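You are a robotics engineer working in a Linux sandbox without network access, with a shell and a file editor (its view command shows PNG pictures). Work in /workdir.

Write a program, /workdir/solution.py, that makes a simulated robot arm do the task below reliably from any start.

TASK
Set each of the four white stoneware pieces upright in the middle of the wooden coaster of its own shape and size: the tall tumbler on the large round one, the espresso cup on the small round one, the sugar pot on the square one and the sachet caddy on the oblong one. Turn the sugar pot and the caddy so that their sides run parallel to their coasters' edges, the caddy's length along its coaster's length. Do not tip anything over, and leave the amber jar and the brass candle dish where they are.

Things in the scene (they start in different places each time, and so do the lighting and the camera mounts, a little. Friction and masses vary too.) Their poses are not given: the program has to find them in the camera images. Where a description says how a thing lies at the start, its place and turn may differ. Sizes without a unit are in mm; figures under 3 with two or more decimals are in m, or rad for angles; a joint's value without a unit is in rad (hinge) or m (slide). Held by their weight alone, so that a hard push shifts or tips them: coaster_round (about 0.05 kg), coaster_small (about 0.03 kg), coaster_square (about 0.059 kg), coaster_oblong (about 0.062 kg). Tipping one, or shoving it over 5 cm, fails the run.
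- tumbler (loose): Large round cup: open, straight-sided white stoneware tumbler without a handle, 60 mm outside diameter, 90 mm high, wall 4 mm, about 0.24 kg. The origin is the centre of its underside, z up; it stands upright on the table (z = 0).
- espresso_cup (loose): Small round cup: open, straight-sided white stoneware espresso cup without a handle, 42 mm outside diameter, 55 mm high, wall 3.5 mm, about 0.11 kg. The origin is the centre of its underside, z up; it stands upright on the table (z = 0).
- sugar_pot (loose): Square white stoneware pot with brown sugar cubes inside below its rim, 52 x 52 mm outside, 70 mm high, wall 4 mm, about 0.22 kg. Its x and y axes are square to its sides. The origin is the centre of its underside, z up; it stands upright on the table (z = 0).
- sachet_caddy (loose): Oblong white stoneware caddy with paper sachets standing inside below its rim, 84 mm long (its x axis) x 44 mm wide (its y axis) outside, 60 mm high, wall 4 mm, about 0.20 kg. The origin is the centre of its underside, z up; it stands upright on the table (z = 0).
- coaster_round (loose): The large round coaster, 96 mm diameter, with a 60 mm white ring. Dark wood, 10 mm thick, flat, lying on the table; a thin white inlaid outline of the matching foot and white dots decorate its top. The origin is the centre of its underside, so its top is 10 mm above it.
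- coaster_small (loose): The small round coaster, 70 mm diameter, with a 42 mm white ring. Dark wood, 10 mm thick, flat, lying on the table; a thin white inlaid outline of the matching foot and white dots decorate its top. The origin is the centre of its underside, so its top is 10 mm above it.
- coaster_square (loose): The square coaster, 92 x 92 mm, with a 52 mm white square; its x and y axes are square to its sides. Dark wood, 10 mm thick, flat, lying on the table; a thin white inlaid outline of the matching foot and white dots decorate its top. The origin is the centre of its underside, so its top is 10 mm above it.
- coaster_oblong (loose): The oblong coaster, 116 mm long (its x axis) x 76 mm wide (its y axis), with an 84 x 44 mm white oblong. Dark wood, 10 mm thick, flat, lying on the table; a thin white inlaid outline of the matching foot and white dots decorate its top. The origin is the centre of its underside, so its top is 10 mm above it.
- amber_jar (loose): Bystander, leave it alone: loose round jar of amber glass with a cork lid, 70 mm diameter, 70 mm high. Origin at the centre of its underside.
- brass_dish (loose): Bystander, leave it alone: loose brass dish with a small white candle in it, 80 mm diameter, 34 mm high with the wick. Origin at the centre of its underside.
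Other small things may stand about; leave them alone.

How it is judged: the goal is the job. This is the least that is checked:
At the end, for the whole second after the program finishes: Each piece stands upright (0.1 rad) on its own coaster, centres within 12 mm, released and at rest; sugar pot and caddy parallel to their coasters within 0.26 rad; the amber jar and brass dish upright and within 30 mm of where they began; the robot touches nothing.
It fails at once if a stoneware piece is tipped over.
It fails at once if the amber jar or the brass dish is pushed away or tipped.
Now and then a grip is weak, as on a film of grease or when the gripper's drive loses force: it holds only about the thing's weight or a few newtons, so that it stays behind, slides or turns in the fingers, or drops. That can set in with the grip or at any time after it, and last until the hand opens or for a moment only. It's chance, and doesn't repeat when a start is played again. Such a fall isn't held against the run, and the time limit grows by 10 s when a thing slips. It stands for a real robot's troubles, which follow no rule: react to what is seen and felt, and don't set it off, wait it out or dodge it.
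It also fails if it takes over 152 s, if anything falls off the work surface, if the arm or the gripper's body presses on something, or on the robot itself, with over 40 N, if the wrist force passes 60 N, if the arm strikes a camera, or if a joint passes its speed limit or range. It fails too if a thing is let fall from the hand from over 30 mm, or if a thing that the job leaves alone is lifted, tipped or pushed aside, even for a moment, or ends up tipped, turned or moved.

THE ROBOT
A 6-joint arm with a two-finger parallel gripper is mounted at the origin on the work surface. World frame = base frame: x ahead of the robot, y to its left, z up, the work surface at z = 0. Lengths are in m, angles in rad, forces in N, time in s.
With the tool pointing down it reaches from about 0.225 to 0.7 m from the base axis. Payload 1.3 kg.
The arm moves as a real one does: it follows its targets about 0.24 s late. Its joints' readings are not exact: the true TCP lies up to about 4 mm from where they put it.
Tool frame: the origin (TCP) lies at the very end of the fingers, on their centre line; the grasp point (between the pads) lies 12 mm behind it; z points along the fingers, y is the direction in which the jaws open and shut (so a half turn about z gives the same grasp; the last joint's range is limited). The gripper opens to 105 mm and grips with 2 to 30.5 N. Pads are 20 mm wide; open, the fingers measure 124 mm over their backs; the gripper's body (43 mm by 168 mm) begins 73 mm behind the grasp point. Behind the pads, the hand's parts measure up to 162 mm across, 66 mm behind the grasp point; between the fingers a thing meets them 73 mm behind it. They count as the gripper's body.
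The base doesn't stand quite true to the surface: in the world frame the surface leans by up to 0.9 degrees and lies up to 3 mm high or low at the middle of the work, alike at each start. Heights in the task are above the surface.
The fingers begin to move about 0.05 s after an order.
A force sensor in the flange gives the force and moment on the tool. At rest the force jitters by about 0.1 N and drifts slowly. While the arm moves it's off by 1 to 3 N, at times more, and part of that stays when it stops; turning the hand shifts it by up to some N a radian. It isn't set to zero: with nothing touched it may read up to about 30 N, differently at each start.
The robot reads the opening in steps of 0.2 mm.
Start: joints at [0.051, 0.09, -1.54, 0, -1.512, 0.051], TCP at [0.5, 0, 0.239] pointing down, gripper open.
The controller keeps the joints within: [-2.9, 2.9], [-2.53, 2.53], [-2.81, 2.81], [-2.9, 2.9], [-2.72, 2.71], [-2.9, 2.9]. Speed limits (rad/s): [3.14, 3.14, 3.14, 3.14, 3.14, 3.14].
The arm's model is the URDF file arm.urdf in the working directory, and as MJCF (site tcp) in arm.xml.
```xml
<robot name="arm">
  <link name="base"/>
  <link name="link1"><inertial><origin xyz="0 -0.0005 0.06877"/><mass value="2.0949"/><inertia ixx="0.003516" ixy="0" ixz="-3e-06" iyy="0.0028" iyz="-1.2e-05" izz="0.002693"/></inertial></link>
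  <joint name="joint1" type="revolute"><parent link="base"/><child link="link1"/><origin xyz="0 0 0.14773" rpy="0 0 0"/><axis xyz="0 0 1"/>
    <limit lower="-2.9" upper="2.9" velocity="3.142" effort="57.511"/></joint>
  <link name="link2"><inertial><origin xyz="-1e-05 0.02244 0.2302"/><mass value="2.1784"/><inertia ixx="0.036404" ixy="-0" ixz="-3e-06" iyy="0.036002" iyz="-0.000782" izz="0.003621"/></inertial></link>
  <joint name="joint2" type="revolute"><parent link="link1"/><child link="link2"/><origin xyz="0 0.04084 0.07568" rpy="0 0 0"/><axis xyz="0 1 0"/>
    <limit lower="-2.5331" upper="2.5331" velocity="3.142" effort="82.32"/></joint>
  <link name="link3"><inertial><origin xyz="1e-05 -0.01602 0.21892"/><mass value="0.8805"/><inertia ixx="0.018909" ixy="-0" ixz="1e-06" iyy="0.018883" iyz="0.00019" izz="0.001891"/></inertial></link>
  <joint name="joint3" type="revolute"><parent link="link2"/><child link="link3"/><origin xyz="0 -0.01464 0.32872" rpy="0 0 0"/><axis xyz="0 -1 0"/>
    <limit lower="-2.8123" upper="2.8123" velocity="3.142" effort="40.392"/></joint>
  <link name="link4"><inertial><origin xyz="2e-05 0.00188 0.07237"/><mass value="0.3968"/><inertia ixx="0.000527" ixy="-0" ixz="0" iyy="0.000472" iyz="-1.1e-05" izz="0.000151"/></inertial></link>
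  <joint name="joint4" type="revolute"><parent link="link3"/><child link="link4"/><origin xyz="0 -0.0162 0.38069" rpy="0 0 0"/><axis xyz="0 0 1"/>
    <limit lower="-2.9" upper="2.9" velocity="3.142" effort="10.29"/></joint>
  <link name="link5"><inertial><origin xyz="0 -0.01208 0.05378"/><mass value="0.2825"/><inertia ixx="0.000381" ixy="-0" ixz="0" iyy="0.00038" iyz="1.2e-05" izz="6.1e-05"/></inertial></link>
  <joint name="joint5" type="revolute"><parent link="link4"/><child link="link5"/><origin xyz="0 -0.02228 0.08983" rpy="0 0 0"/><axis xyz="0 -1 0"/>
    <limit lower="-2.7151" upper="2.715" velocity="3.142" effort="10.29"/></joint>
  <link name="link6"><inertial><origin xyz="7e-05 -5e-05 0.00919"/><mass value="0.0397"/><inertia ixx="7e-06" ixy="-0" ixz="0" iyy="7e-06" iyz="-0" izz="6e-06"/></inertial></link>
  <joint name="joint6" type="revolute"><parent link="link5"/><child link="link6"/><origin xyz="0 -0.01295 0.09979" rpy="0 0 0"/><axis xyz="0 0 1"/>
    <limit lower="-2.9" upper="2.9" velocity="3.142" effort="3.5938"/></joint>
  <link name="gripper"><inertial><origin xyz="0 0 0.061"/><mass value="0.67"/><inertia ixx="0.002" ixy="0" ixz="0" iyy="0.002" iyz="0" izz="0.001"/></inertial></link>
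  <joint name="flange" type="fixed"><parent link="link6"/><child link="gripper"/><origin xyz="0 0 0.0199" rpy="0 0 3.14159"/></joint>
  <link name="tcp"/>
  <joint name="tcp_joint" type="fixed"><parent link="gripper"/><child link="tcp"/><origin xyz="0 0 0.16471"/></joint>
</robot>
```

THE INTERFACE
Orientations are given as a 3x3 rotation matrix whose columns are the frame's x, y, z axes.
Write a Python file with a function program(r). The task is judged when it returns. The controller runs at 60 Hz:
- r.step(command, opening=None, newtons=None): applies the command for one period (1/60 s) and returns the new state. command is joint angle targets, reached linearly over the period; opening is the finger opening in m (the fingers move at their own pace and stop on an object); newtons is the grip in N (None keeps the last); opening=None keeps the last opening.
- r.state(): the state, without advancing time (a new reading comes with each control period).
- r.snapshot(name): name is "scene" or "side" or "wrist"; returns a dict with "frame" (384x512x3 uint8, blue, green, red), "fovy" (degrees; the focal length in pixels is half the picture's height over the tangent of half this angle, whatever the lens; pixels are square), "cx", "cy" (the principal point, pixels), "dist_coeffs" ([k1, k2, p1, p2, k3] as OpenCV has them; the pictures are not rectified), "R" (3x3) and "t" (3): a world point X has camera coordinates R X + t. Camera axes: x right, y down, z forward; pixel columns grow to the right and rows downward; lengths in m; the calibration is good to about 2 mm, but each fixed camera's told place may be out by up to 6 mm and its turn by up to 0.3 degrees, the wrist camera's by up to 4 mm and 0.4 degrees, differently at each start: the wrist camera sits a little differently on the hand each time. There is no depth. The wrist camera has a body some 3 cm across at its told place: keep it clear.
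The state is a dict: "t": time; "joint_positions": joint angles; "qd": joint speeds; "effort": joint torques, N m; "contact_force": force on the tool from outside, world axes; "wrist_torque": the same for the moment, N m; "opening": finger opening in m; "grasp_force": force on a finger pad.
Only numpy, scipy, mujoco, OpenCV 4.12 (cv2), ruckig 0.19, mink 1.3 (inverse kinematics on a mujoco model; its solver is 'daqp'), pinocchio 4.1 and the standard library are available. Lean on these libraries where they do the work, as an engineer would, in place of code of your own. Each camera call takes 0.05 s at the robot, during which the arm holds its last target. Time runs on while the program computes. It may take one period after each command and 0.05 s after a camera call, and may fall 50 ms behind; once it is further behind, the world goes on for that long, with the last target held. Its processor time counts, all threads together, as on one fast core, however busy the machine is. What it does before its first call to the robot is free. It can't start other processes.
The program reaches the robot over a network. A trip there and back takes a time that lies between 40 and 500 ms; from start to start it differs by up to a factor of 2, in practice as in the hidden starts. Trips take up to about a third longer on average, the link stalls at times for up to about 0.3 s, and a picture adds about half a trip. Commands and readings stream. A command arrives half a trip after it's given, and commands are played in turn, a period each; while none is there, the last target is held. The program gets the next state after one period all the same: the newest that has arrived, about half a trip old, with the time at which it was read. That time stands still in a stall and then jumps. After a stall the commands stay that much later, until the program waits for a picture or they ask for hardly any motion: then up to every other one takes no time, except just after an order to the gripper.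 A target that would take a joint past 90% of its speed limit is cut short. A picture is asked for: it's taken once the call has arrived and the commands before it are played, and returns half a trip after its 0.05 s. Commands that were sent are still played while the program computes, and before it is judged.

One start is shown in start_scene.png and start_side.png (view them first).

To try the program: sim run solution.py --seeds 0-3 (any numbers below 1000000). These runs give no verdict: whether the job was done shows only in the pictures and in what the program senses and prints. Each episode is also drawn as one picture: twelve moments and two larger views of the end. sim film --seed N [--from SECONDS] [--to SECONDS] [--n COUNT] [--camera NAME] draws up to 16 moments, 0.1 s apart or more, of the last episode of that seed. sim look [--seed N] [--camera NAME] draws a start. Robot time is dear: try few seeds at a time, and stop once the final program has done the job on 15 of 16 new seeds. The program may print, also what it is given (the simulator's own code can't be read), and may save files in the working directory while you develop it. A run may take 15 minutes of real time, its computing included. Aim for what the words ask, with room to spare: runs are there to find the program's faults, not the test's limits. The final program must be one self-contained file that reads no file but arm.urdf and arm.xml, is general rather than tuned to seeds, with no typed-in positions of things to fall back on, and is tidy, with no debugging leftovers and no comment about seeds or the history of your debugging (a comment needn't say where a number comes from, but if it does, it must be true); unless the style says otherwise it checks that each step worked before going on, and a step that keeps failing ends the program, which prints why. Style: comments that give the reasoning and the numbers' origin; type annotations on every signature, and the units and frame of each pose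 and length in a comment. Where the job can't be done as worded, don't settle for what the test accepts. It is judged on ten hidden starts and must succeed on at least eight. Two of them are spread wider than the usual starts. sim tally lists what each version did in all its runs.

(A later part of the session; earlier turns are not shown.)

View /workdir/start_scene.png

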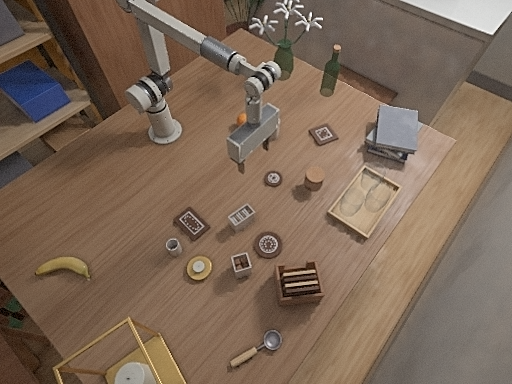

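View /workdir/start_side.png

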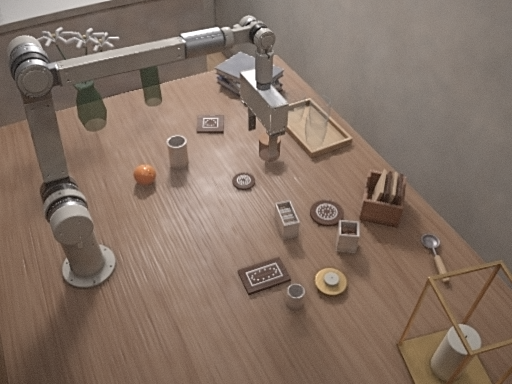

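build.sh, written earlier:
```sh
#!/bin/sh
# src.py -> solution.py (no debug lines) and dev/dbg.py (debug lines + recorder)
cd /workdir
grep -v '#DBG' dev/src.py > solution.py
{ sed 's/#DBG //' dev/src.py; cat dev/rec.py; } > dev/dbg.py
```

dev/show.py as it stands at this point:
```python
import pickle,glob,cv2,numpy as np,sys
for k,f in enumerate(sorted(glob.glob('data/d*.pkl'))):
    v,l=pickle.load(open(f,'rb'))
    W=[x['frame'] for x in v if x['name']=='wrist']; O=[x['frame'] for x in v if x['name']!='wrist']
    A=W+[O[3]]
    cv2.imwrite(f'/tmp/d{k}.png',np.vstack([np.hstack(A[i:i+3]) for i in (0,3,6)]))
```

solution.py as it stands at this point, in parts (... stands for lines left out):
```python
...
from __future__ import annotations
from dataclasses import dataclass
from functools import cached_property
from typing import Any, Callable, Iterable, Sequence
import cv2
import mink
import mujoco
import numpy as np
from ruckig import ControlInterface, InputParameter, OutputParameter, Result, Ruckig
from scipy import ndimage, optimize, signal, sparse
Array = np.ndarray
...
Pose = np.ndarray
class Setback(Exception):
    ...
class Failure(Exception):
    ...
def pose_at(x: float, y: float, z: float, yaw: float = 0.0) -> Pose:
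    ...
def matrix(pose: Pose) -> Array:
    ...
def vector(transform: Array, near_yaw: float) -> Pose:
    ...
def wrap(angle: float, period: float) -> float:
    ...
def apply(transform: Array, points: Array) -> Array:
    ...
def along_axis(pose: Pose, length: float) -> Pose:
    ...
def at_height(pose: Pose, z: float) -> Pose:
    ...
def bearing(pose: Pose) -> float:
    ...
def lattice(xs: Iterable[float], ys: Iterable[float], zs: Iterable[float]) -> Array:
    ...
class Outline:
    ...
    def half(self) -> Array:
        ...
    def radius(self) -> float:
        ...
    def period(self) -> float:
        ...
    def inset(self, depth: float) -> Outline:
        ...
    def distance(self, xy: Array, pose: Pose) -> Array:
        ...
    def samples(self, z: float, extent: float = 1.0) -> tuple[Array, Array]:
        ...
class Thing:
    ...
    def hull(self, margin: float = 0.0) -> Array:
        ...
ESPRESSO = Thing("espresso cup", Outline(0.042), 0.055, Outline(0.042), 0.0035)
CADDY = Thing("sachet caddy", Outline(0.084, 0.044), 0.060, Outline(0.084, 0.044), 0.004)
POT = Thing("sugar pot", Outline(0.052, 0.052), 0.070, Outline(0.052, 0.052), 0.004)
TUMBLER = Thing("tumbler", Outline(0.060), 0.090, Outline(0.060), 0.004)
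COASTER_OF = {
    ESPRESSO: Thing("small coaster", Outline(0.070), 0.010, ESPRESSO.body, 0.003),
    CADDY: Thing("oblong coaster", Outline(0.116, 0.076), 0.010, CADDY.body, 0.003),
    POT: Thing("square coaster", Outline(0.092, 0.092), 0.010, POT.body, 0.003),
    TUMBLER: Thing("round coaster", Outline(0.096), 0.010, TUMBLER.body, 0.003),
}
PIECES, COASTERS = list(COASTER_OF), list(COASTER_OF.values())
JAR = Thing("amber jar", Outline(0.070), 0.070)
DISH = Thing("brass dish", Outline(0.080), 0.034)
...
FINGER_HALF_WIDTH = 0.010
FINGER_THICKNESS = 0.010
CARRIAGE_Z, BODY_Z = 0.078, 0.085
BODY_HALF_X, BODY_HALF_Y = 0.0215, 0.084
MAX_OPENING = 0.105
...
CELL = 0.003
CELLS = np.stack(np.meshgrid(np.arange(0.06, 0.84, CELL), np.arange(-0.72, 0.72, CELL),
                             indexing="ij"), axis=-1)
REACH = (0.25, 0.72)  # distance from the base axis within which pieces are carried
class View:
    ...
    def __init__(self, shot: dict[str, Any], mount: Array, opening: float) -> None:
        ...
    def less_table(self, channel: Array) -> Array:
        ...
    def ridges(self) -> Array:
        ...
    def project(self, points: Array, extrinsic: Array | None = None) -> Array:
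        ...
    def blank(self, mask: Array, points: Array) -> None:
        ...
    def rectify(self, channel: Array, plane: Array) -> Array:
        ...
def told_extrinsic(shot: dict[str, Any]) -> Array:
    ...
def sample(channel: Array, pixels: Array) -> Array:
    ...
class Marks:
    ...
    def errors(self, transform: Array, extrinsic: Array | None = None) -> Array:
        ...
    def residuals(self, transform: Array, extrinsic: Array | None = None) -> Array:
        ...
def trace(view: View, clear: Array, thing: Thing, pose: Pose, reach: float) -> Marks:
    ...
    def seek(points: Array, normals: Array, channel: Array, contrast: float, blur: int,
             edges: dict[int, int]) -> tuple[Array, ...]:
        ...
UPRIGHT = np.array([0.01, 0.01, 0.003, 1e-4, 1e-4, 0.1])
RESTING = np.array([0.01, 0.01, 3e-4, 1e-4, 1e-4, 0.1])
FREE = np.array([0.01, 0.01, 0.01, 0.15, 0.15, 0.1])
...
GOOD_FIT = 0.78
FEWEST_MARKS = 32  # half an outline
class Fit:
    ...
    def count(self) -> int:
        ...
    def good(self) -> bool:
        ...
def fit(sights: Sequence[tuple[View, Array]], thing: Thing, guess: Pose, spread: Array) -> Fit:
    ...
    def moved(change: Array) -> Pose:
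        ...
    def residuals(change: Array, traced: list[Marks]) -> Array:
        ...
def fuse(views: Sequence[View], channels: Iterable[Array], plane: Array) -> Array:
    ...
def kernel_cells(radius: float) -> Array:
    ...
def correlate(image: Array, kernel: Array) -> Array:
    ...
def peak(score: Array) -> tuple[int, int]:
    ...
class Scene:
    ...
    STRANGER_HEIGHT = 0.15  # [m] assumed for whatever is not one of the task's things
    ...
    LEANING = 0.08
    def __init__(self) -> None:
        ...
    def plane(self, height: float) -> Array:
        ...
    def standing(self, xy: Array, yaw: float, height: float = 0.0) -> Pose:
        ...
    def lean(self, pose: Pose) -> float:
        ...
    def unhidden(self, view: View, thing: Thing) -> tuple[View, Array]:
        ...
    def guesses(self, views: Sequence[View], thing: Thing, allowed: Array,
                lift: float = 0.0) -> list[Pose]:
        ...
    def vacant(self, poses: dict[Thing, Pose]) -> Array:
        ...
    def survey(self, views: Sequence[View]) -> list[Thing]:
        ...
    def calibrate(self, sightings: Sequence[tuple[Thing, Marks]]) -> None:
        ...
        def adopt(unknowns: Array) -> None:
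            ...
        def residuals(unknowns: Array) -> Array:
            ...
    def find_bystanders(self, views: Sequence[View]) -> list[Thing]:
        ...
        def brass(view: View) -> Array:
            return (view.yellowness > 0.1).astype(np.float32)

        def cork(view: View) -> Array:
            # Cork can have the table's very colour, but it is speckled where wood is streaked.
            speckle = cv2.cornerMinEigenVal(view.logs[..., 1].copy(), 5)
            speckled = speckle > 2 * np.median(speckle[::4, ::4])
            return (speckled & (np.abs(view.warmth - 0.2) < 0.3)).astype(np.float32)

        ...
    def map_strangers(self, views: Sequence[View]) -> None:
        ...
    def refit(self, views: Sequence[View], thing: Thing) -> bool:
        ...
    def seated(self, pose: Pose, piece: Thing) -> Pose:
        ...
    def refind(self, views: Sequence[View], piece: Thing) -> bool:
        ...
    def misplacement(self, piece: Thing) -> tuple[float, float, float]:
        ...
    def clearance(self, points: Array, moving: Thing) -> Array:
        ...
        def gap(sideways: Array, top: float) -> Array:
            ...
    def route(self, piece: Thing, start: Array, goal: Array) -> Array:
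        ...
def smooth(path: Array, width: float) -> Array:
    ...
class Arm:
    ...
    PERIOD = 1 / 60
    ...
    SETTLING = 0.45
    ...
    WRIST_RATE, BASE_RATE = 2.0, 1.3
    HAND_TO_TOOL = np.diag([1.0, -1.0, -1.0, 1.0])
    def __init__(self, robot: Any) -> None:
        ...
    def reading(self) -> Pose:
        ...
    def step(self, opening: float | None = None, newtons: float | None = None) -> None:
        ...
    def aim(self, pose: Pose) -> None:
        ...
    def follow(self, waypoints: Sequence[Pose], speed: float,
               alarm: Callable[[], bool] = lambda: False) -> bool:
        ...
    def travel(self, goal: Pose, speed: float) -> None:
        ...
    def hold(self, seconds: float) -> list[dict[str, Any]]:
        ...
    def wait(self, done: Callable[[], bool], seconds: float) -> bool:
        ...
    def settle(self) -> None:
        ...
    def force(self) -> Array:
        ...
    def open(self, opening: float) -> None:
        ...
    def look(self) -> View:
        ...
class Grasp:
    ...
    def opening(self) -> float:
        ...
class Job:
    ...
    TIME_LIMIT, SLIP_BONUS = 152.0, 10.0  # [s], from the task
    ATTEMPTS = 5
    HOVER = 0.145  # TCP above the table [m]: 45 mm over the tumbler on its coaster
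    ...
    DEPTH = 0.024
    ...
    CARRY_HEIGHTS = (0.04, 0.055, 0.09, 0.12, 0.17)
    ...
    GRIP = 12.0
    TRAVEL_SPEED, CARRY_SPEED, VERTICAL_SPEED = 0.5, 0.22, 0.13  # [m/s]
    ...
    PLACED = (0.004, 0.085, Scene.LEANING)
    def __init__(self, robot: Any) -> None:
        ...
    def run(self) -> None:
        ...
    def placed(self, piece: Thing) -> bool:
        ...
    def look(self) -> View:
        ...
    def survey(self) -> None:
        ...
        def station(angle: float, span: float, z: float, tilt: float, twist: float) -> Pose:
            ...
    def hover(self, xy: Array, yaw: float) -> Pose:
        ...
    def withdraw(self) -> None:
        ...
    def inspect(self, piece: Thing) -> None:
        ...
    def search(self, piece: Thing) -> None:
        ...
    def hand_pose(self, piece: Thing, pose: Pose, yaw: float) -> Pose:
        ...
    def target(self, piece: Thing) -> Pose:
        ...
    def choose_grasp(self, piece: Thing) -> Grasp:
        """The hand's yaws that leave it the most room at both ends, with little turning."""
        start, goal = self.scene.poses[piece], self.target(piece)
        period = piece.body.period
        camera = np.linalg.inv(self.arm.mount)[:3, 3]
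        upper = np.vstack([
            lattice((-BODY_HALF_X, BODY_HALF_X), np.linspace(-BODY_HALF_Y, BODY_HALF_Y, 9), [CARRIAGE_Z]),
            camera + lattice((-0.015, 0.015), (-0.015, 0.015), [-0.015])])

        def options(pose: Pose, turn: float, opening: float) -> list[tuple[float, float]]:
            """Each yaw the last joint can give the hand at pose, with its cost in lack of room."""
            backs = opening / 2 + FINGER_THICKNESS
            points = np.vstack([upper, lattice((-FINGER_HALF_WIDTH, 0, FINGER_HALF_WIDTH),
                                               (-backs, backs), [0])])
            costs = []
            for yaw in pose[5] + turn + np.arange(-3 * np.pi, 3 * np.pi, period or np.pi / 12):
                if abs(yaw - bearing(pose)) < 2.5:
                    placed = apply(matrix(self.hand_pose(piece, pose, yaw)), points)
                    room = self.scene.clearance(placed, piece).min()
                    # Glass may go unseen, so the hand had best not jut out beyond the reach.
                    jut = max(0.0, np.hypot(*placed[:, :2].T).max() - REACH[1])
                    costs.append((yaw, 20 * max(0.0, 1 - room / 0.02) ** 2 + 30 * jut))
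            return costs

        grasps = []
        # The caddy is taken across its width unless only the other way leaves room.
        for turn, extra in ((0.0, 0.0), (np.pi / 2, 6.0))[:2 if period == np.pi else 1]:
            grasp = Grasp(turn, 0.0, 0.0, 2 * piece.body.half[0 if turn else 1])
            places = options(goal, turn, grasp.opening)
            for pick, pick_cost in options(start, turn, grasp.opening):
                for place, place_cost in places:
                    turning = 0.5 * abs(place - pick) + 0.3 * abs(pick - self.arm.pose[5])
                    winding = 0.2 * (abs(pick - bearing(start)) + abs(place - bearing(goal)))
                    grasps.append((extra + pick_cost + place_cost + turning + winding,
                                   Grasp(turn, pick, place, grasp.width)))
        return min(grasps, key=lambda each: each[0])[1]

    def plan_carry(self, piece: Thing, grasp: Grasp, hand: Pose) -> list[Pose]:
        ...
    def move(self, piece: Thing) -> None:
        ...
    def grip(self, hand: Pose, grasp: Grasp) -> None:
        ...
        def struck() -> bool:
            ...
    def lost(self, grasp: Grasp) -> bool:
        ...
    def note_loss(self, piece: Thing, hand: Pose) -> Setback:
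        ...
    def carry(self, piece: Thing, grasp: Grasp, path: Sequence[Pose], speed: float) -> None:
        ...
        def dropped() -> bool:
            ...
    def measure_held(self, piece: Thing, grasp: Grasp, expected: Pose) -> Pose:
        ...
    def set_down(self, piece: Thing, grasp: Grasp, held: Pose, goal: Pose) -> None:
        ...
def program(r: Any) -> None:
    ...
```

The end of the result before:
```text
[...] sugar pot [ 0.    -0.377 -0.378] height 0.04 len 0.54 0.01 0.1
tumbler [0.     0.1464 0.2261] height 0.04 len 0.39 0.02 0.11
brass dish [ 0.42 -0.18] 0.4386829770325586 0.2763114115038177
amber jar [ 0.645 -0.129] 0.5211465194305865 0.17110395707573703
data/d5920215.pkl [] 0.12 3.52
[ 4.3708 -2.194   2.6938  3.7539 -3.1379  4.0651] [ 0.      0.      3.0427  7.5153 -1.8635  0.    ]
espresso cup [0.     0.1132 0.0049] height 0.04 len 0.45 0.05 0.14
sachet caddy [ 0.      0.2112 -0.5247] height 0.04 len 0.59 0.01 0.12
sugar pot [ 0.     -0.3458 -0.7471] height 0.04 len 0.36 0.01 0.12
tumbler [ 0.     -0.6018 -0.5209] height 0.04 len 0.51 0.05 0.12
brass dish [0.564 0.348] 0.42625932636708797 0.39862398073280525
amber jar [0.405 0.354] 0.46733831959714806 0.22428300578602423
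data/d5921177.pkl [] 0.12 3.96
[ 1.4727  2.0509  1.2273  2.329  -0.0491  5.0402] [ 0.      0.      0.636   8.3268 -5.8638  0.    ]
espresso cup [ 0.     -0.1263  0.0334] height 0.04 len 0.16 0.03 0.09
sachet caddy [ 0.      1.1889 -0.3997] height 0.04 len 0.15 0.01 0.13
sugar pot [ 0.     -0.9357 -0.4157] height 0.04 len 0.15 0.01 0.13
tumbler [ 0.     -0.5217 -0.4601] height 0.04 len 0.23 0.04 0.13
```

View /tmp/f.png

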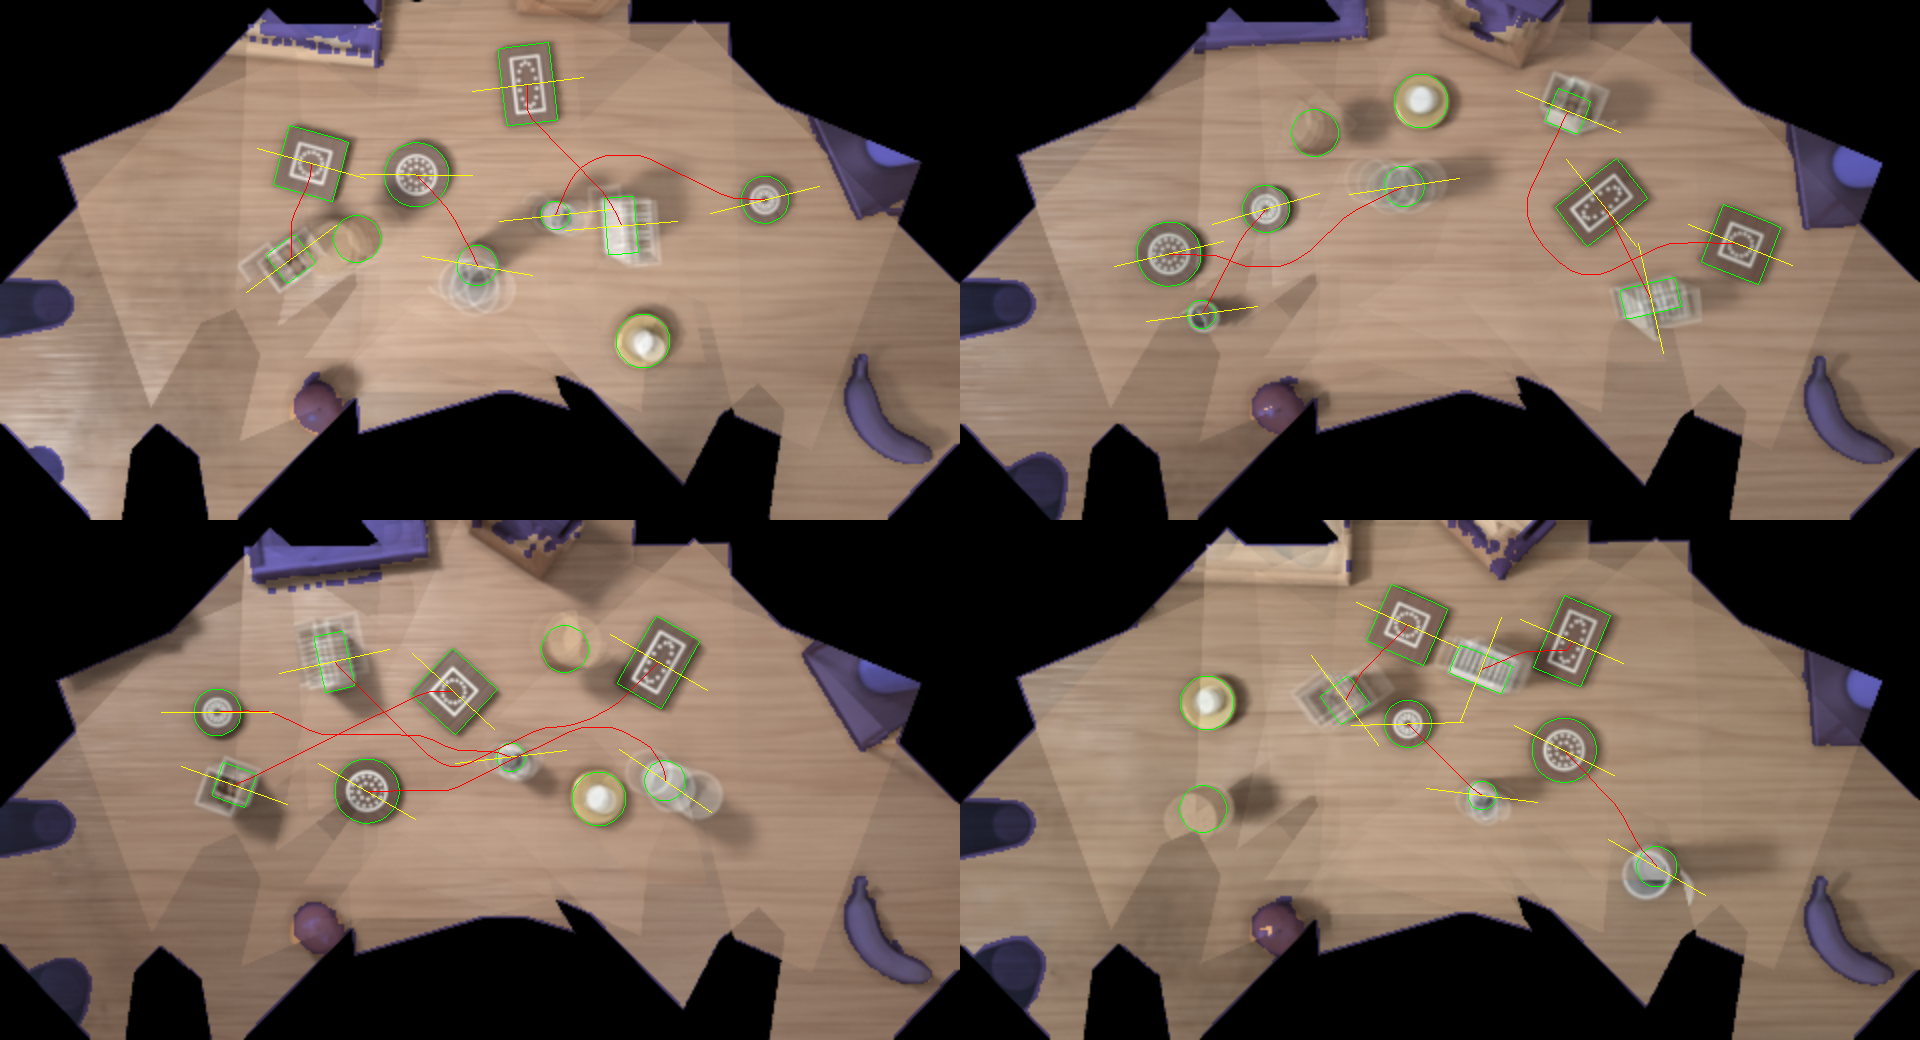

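```bash
cd /workdir; python - <<'E'
s=open('dev/src.py').read()
def rep(a,b):
    global s
    assert s.count(a)==1,(s.count(a),a); s=s.replace(a,b)
rep("score[np.linalg.norm(CELLS-CELLS[cell],axis=-1)>0.03].max())","(o:=score*(np.linalg.norm(CELLS-CELLS[cell],axis=-1)>0.03)).max().round(2), CELLS[peak(o)])")
rep("+ 30 * jut","+ 100 * jut"); rep("(np.pi / 2, 6.0)","(np.pi / 2, 3.0)")
open('dev/src.py','w').write(s)
E
sh dev/build.sh; python dev/t4.py 'data/d*.pkl' 2>&1| grep -E 'brass|amber|data';python dev/t4.py 'data/c[01]*.pkl' 2>&1| grep -E 'brass|amber|data'
```

```text
brass dish [ 0.327 -0.246] 0.34041930367348266 0.21 [0.381 0.654]
amber jar [0.48  0.183] 0.4835926695743708 0.15 [0.387 0.621]
data/d5917424.pkl [] 0.19 3.82
brass dish [0.687 0.027] 0.4502490544877324 0.24 [0.114 0.6  ]
amber jar [0.639 0.186] 0.4794668411114852 0.18 [0.642 0.114]
data/d5920035.pkl [] 0.18 3.49
brass dish [ 0.42 -0.18] 0.4386829770325586 0.28 [0.225 0.243]
amber jar [ 0.645 -0.129] 0.5211465194305865 0.17 [0.174 0.594]
data/d5920215.pkl [] 0.13 3.76
brass dish [0.564 0.348] 0.42625932636708797 0.4 [0.171 0.633]
amber jar [0.405 0.354] 0.46733831959714806 0.22 [0.198 0.603]
data/d5921177.pkl [] 0.13 4.24
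brass dish [ 0.648 -0.039] 0.3892056576927596 0.13 [0.225 0.243]
amber jar [ 0.513 -0.009] 0.4458054950980738 0.24 [0.252 0.255]
data/c0_45822.pkl [] 0.14 3.04
brass dish [0.666 0.012] 0.35787508691514125 0.14 [0.219 0.246]
amber jar [ 0.42  -0.006] 0.5376831245771405 0.26 [0.255 0.255]
data/c1_46444.pkl [] 0.15 2.89
```

```bash
cd /workdir; python - <<'E'
s=open('dev/src.py').read()
def rep(a,b):
    global s
    assert s.count(a)==1,(s.count(a),a); s=s.replace(a,b)
rep("return (view.yellowness > 0.1).astype(np.float32)","# Yellower and warmer than the table, but less warm than fruit peel.\n            return ((view.yellowness > 0.1) & (np.abs(view.warmth - 0.35) < 0.35)).astype(np.float32)")
rep("return (speckled & (np.abs(view.warmth - 0.2) < 0.3)).astype(np.float32)","tinted = (np.abs(view.warmth - 0.2) < 0.25) & (np.abs(view.yellowness - 0.04) < 0.08)\n            return (speckled & tinted).astype(np.float32)")
open('dev/src.py','w').write(s)
E
sh dev/build.sh; python dev/t4.py 'data/d*.pkl' 2>&1| grep -E 'brass|amber';python dev/t4.py 'data/c[01]*.pkl' 2>&1| grep -E 'brass|amber'; time sim run dev/dbg.py --seeds 0-1
```

```text
brass dish [ 0.327 -0.246] 0.32120509075493 0.17 [ 0.555 -0.588]
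amber jar [0.48  0.183] 0.47988624305046595 0.09 [0.288 0.216]
brass dish [0.687 0.027] 0.4012707674044454 0.2 [ 0.534 -0.579]
amber jar [0.639 0.186] 0.40329495995299103 0.18 [0.642 0.114]
brass dish [ 0.42 -0.18] 0.4071689769588351 0.28 [0.225 0.243]
amber jar [ 0.645 -0.129] 0.5211465636201946 0.13 [ 0.75  -0.135]
brass dish [0.564 0.345] 0.3742273551070376 0.19 [ 0.534 -0.597]
amber jar [0.405 0.354] 0.43064364442749975 0.15 [0.432 0.276]
brass dish [ 0.648 -0.039] 0.3881310605694472 0.13 [0.225 0.243]
amber jar [ 0.513 -0.009] 0.4458054950980738 0.14 [0.255 0.258]
brass dish [0.666 0.012] 0.3454582961369757 0.14 [0.219 0.246]
amber jar [ 0.42  -0.006] 0.537683197486001 0.15 [0.255 0.258]
seed 0: ran (72.53 s, 0.99 s of it while the program computed)
  peaks (forces smoothed over 0.04 s; joint_speed as a share of its limit): {'wrist_N': 11.53, 'joint_speed': 0.61}
  printed:
    data/r17042241.pkl
    brass dish [0.42  0.156] 0.3916959092863146 0.2 [ 0.561 -0.54 ]
    amber jar [0.66  0.189] 0.5105731167115007 0.2 [0.663 0.12 ]
    held espresso cup 0.9 33 [-0.4  1.7  1.2 15.9  5.9 -0.1]
    held espresso cup 0.88 33 [ -0.6  -0.2  -0.8 -13.5  -3.6   0.1]
      support 2.75 -0.2 24.0583
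    26.5 s: the espresso cup stands 2.2 mm and 0.000 rad from its place
    held sachet caddy 0.98 25 [ -1.   -0.8  -4.8 -27.   19.6  14. ]
    held sachet caddy 0.96 25 [ -1.2  -0.8  -4.7 -22.9  22.5  13.3]
      support 13.37 -0.2 37.3167
    39.5 s: the sachet caddy stands 3.7 mm and 0.003 rad from its place
    held sugar pot 0.99 32 [-1.   1.4  1.   6.3 24.   2.6]
    held sugar pot 0.99 32 [ -1.9  -1.5   0.2 -31.2  29.2  27. ]
      support 7.75 -0.2 52.15
    54.3 s: the sugar pot stands 1.0 mm and 0.018 rad from its place
    held tumbler 0.94 36 [-0.1  0.7  0.7 -5.  -0.6 -0. ]
    held tumbler 0.92 37 [ 0.3 -0.4  0.3 -3.9 -1.6  0. ]
      support 8.14 -0.2 68.9917
    71.0 s: the tumbler stands 1.7 mm and 0.000 rad from its place
    All four pieces stand on their coasters.
seed 1: ran (45.96 s, 0.75 s of it while the program computed)
  peaks (forces smoothed over 0.04 s; joint_speed as a share of its limit): {'wrist_N': 5.68, 'joint_speed': 0.63}
  printed:
    data/r17041890.pkl
    brass dish [ 0.624 -0.012] 0.3724373627539829 0.19 [0.225 0.246]
    amber jar [0.396 0.357] 0.5500332031826547 0.23 [0.315 0.354]
    held espresso cup 0.94 37 [-2.9  1.  -1.3  3.3 28.8 -0.1]
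    held espresso cup 0.81 40 [-2.   0.6 -0.4 10.8 29.5 -0.2]
      support 0.16 -0.2 26.2
      support 0.3 -1.4 27.1
      support 7.02 -2.6 29.225
    31.5 s: the espresso cup stands 4.0 mm and 0.000 rad from its place
    held sachet caddy 0.77 23 [-0.9  2.3 -1.6 25.9 21.9 -4. ]
    Stopped: the hand cannot reach [0.285 0.351 0.083].
seed 0 drawn, picture: /workdir/pics/film_11_0.png
seed 1 drawn, picture: /workdir/pics/film_11_1.png
2 run

real	3m39.192s
user	0m0.079s
sys	0m0.035s
```

View /workdir/pics/film_11_0.png

```bash
cd /workdir; cat > dev/shots.py <<'E'
import pickle,cv2,numpy as np,sys
S,l=pickle.load(open(sys.argv[1],'rb')); a=int(sys.argv[2]); A=[x['frame'].copy() for x in S[a:a+16]]
for i,im in enumerate(A): cv2.putText(im,f"{a+i} t={l[min(S[a+i]['i'],len(l)-1)][3]['t']:.1f}",(5,20),0,.6,(0,0,255),2)
while len(A)%4: A.append(A[0]*0)
cv2.imwrite('/tmp/s.png',np.vstack([np.hstack(A[i:i+4]) for i in range(0,len(A),4)]))
E
python dev/shots.py data/r17042241.pkl 8
```

View /tmp/s.png

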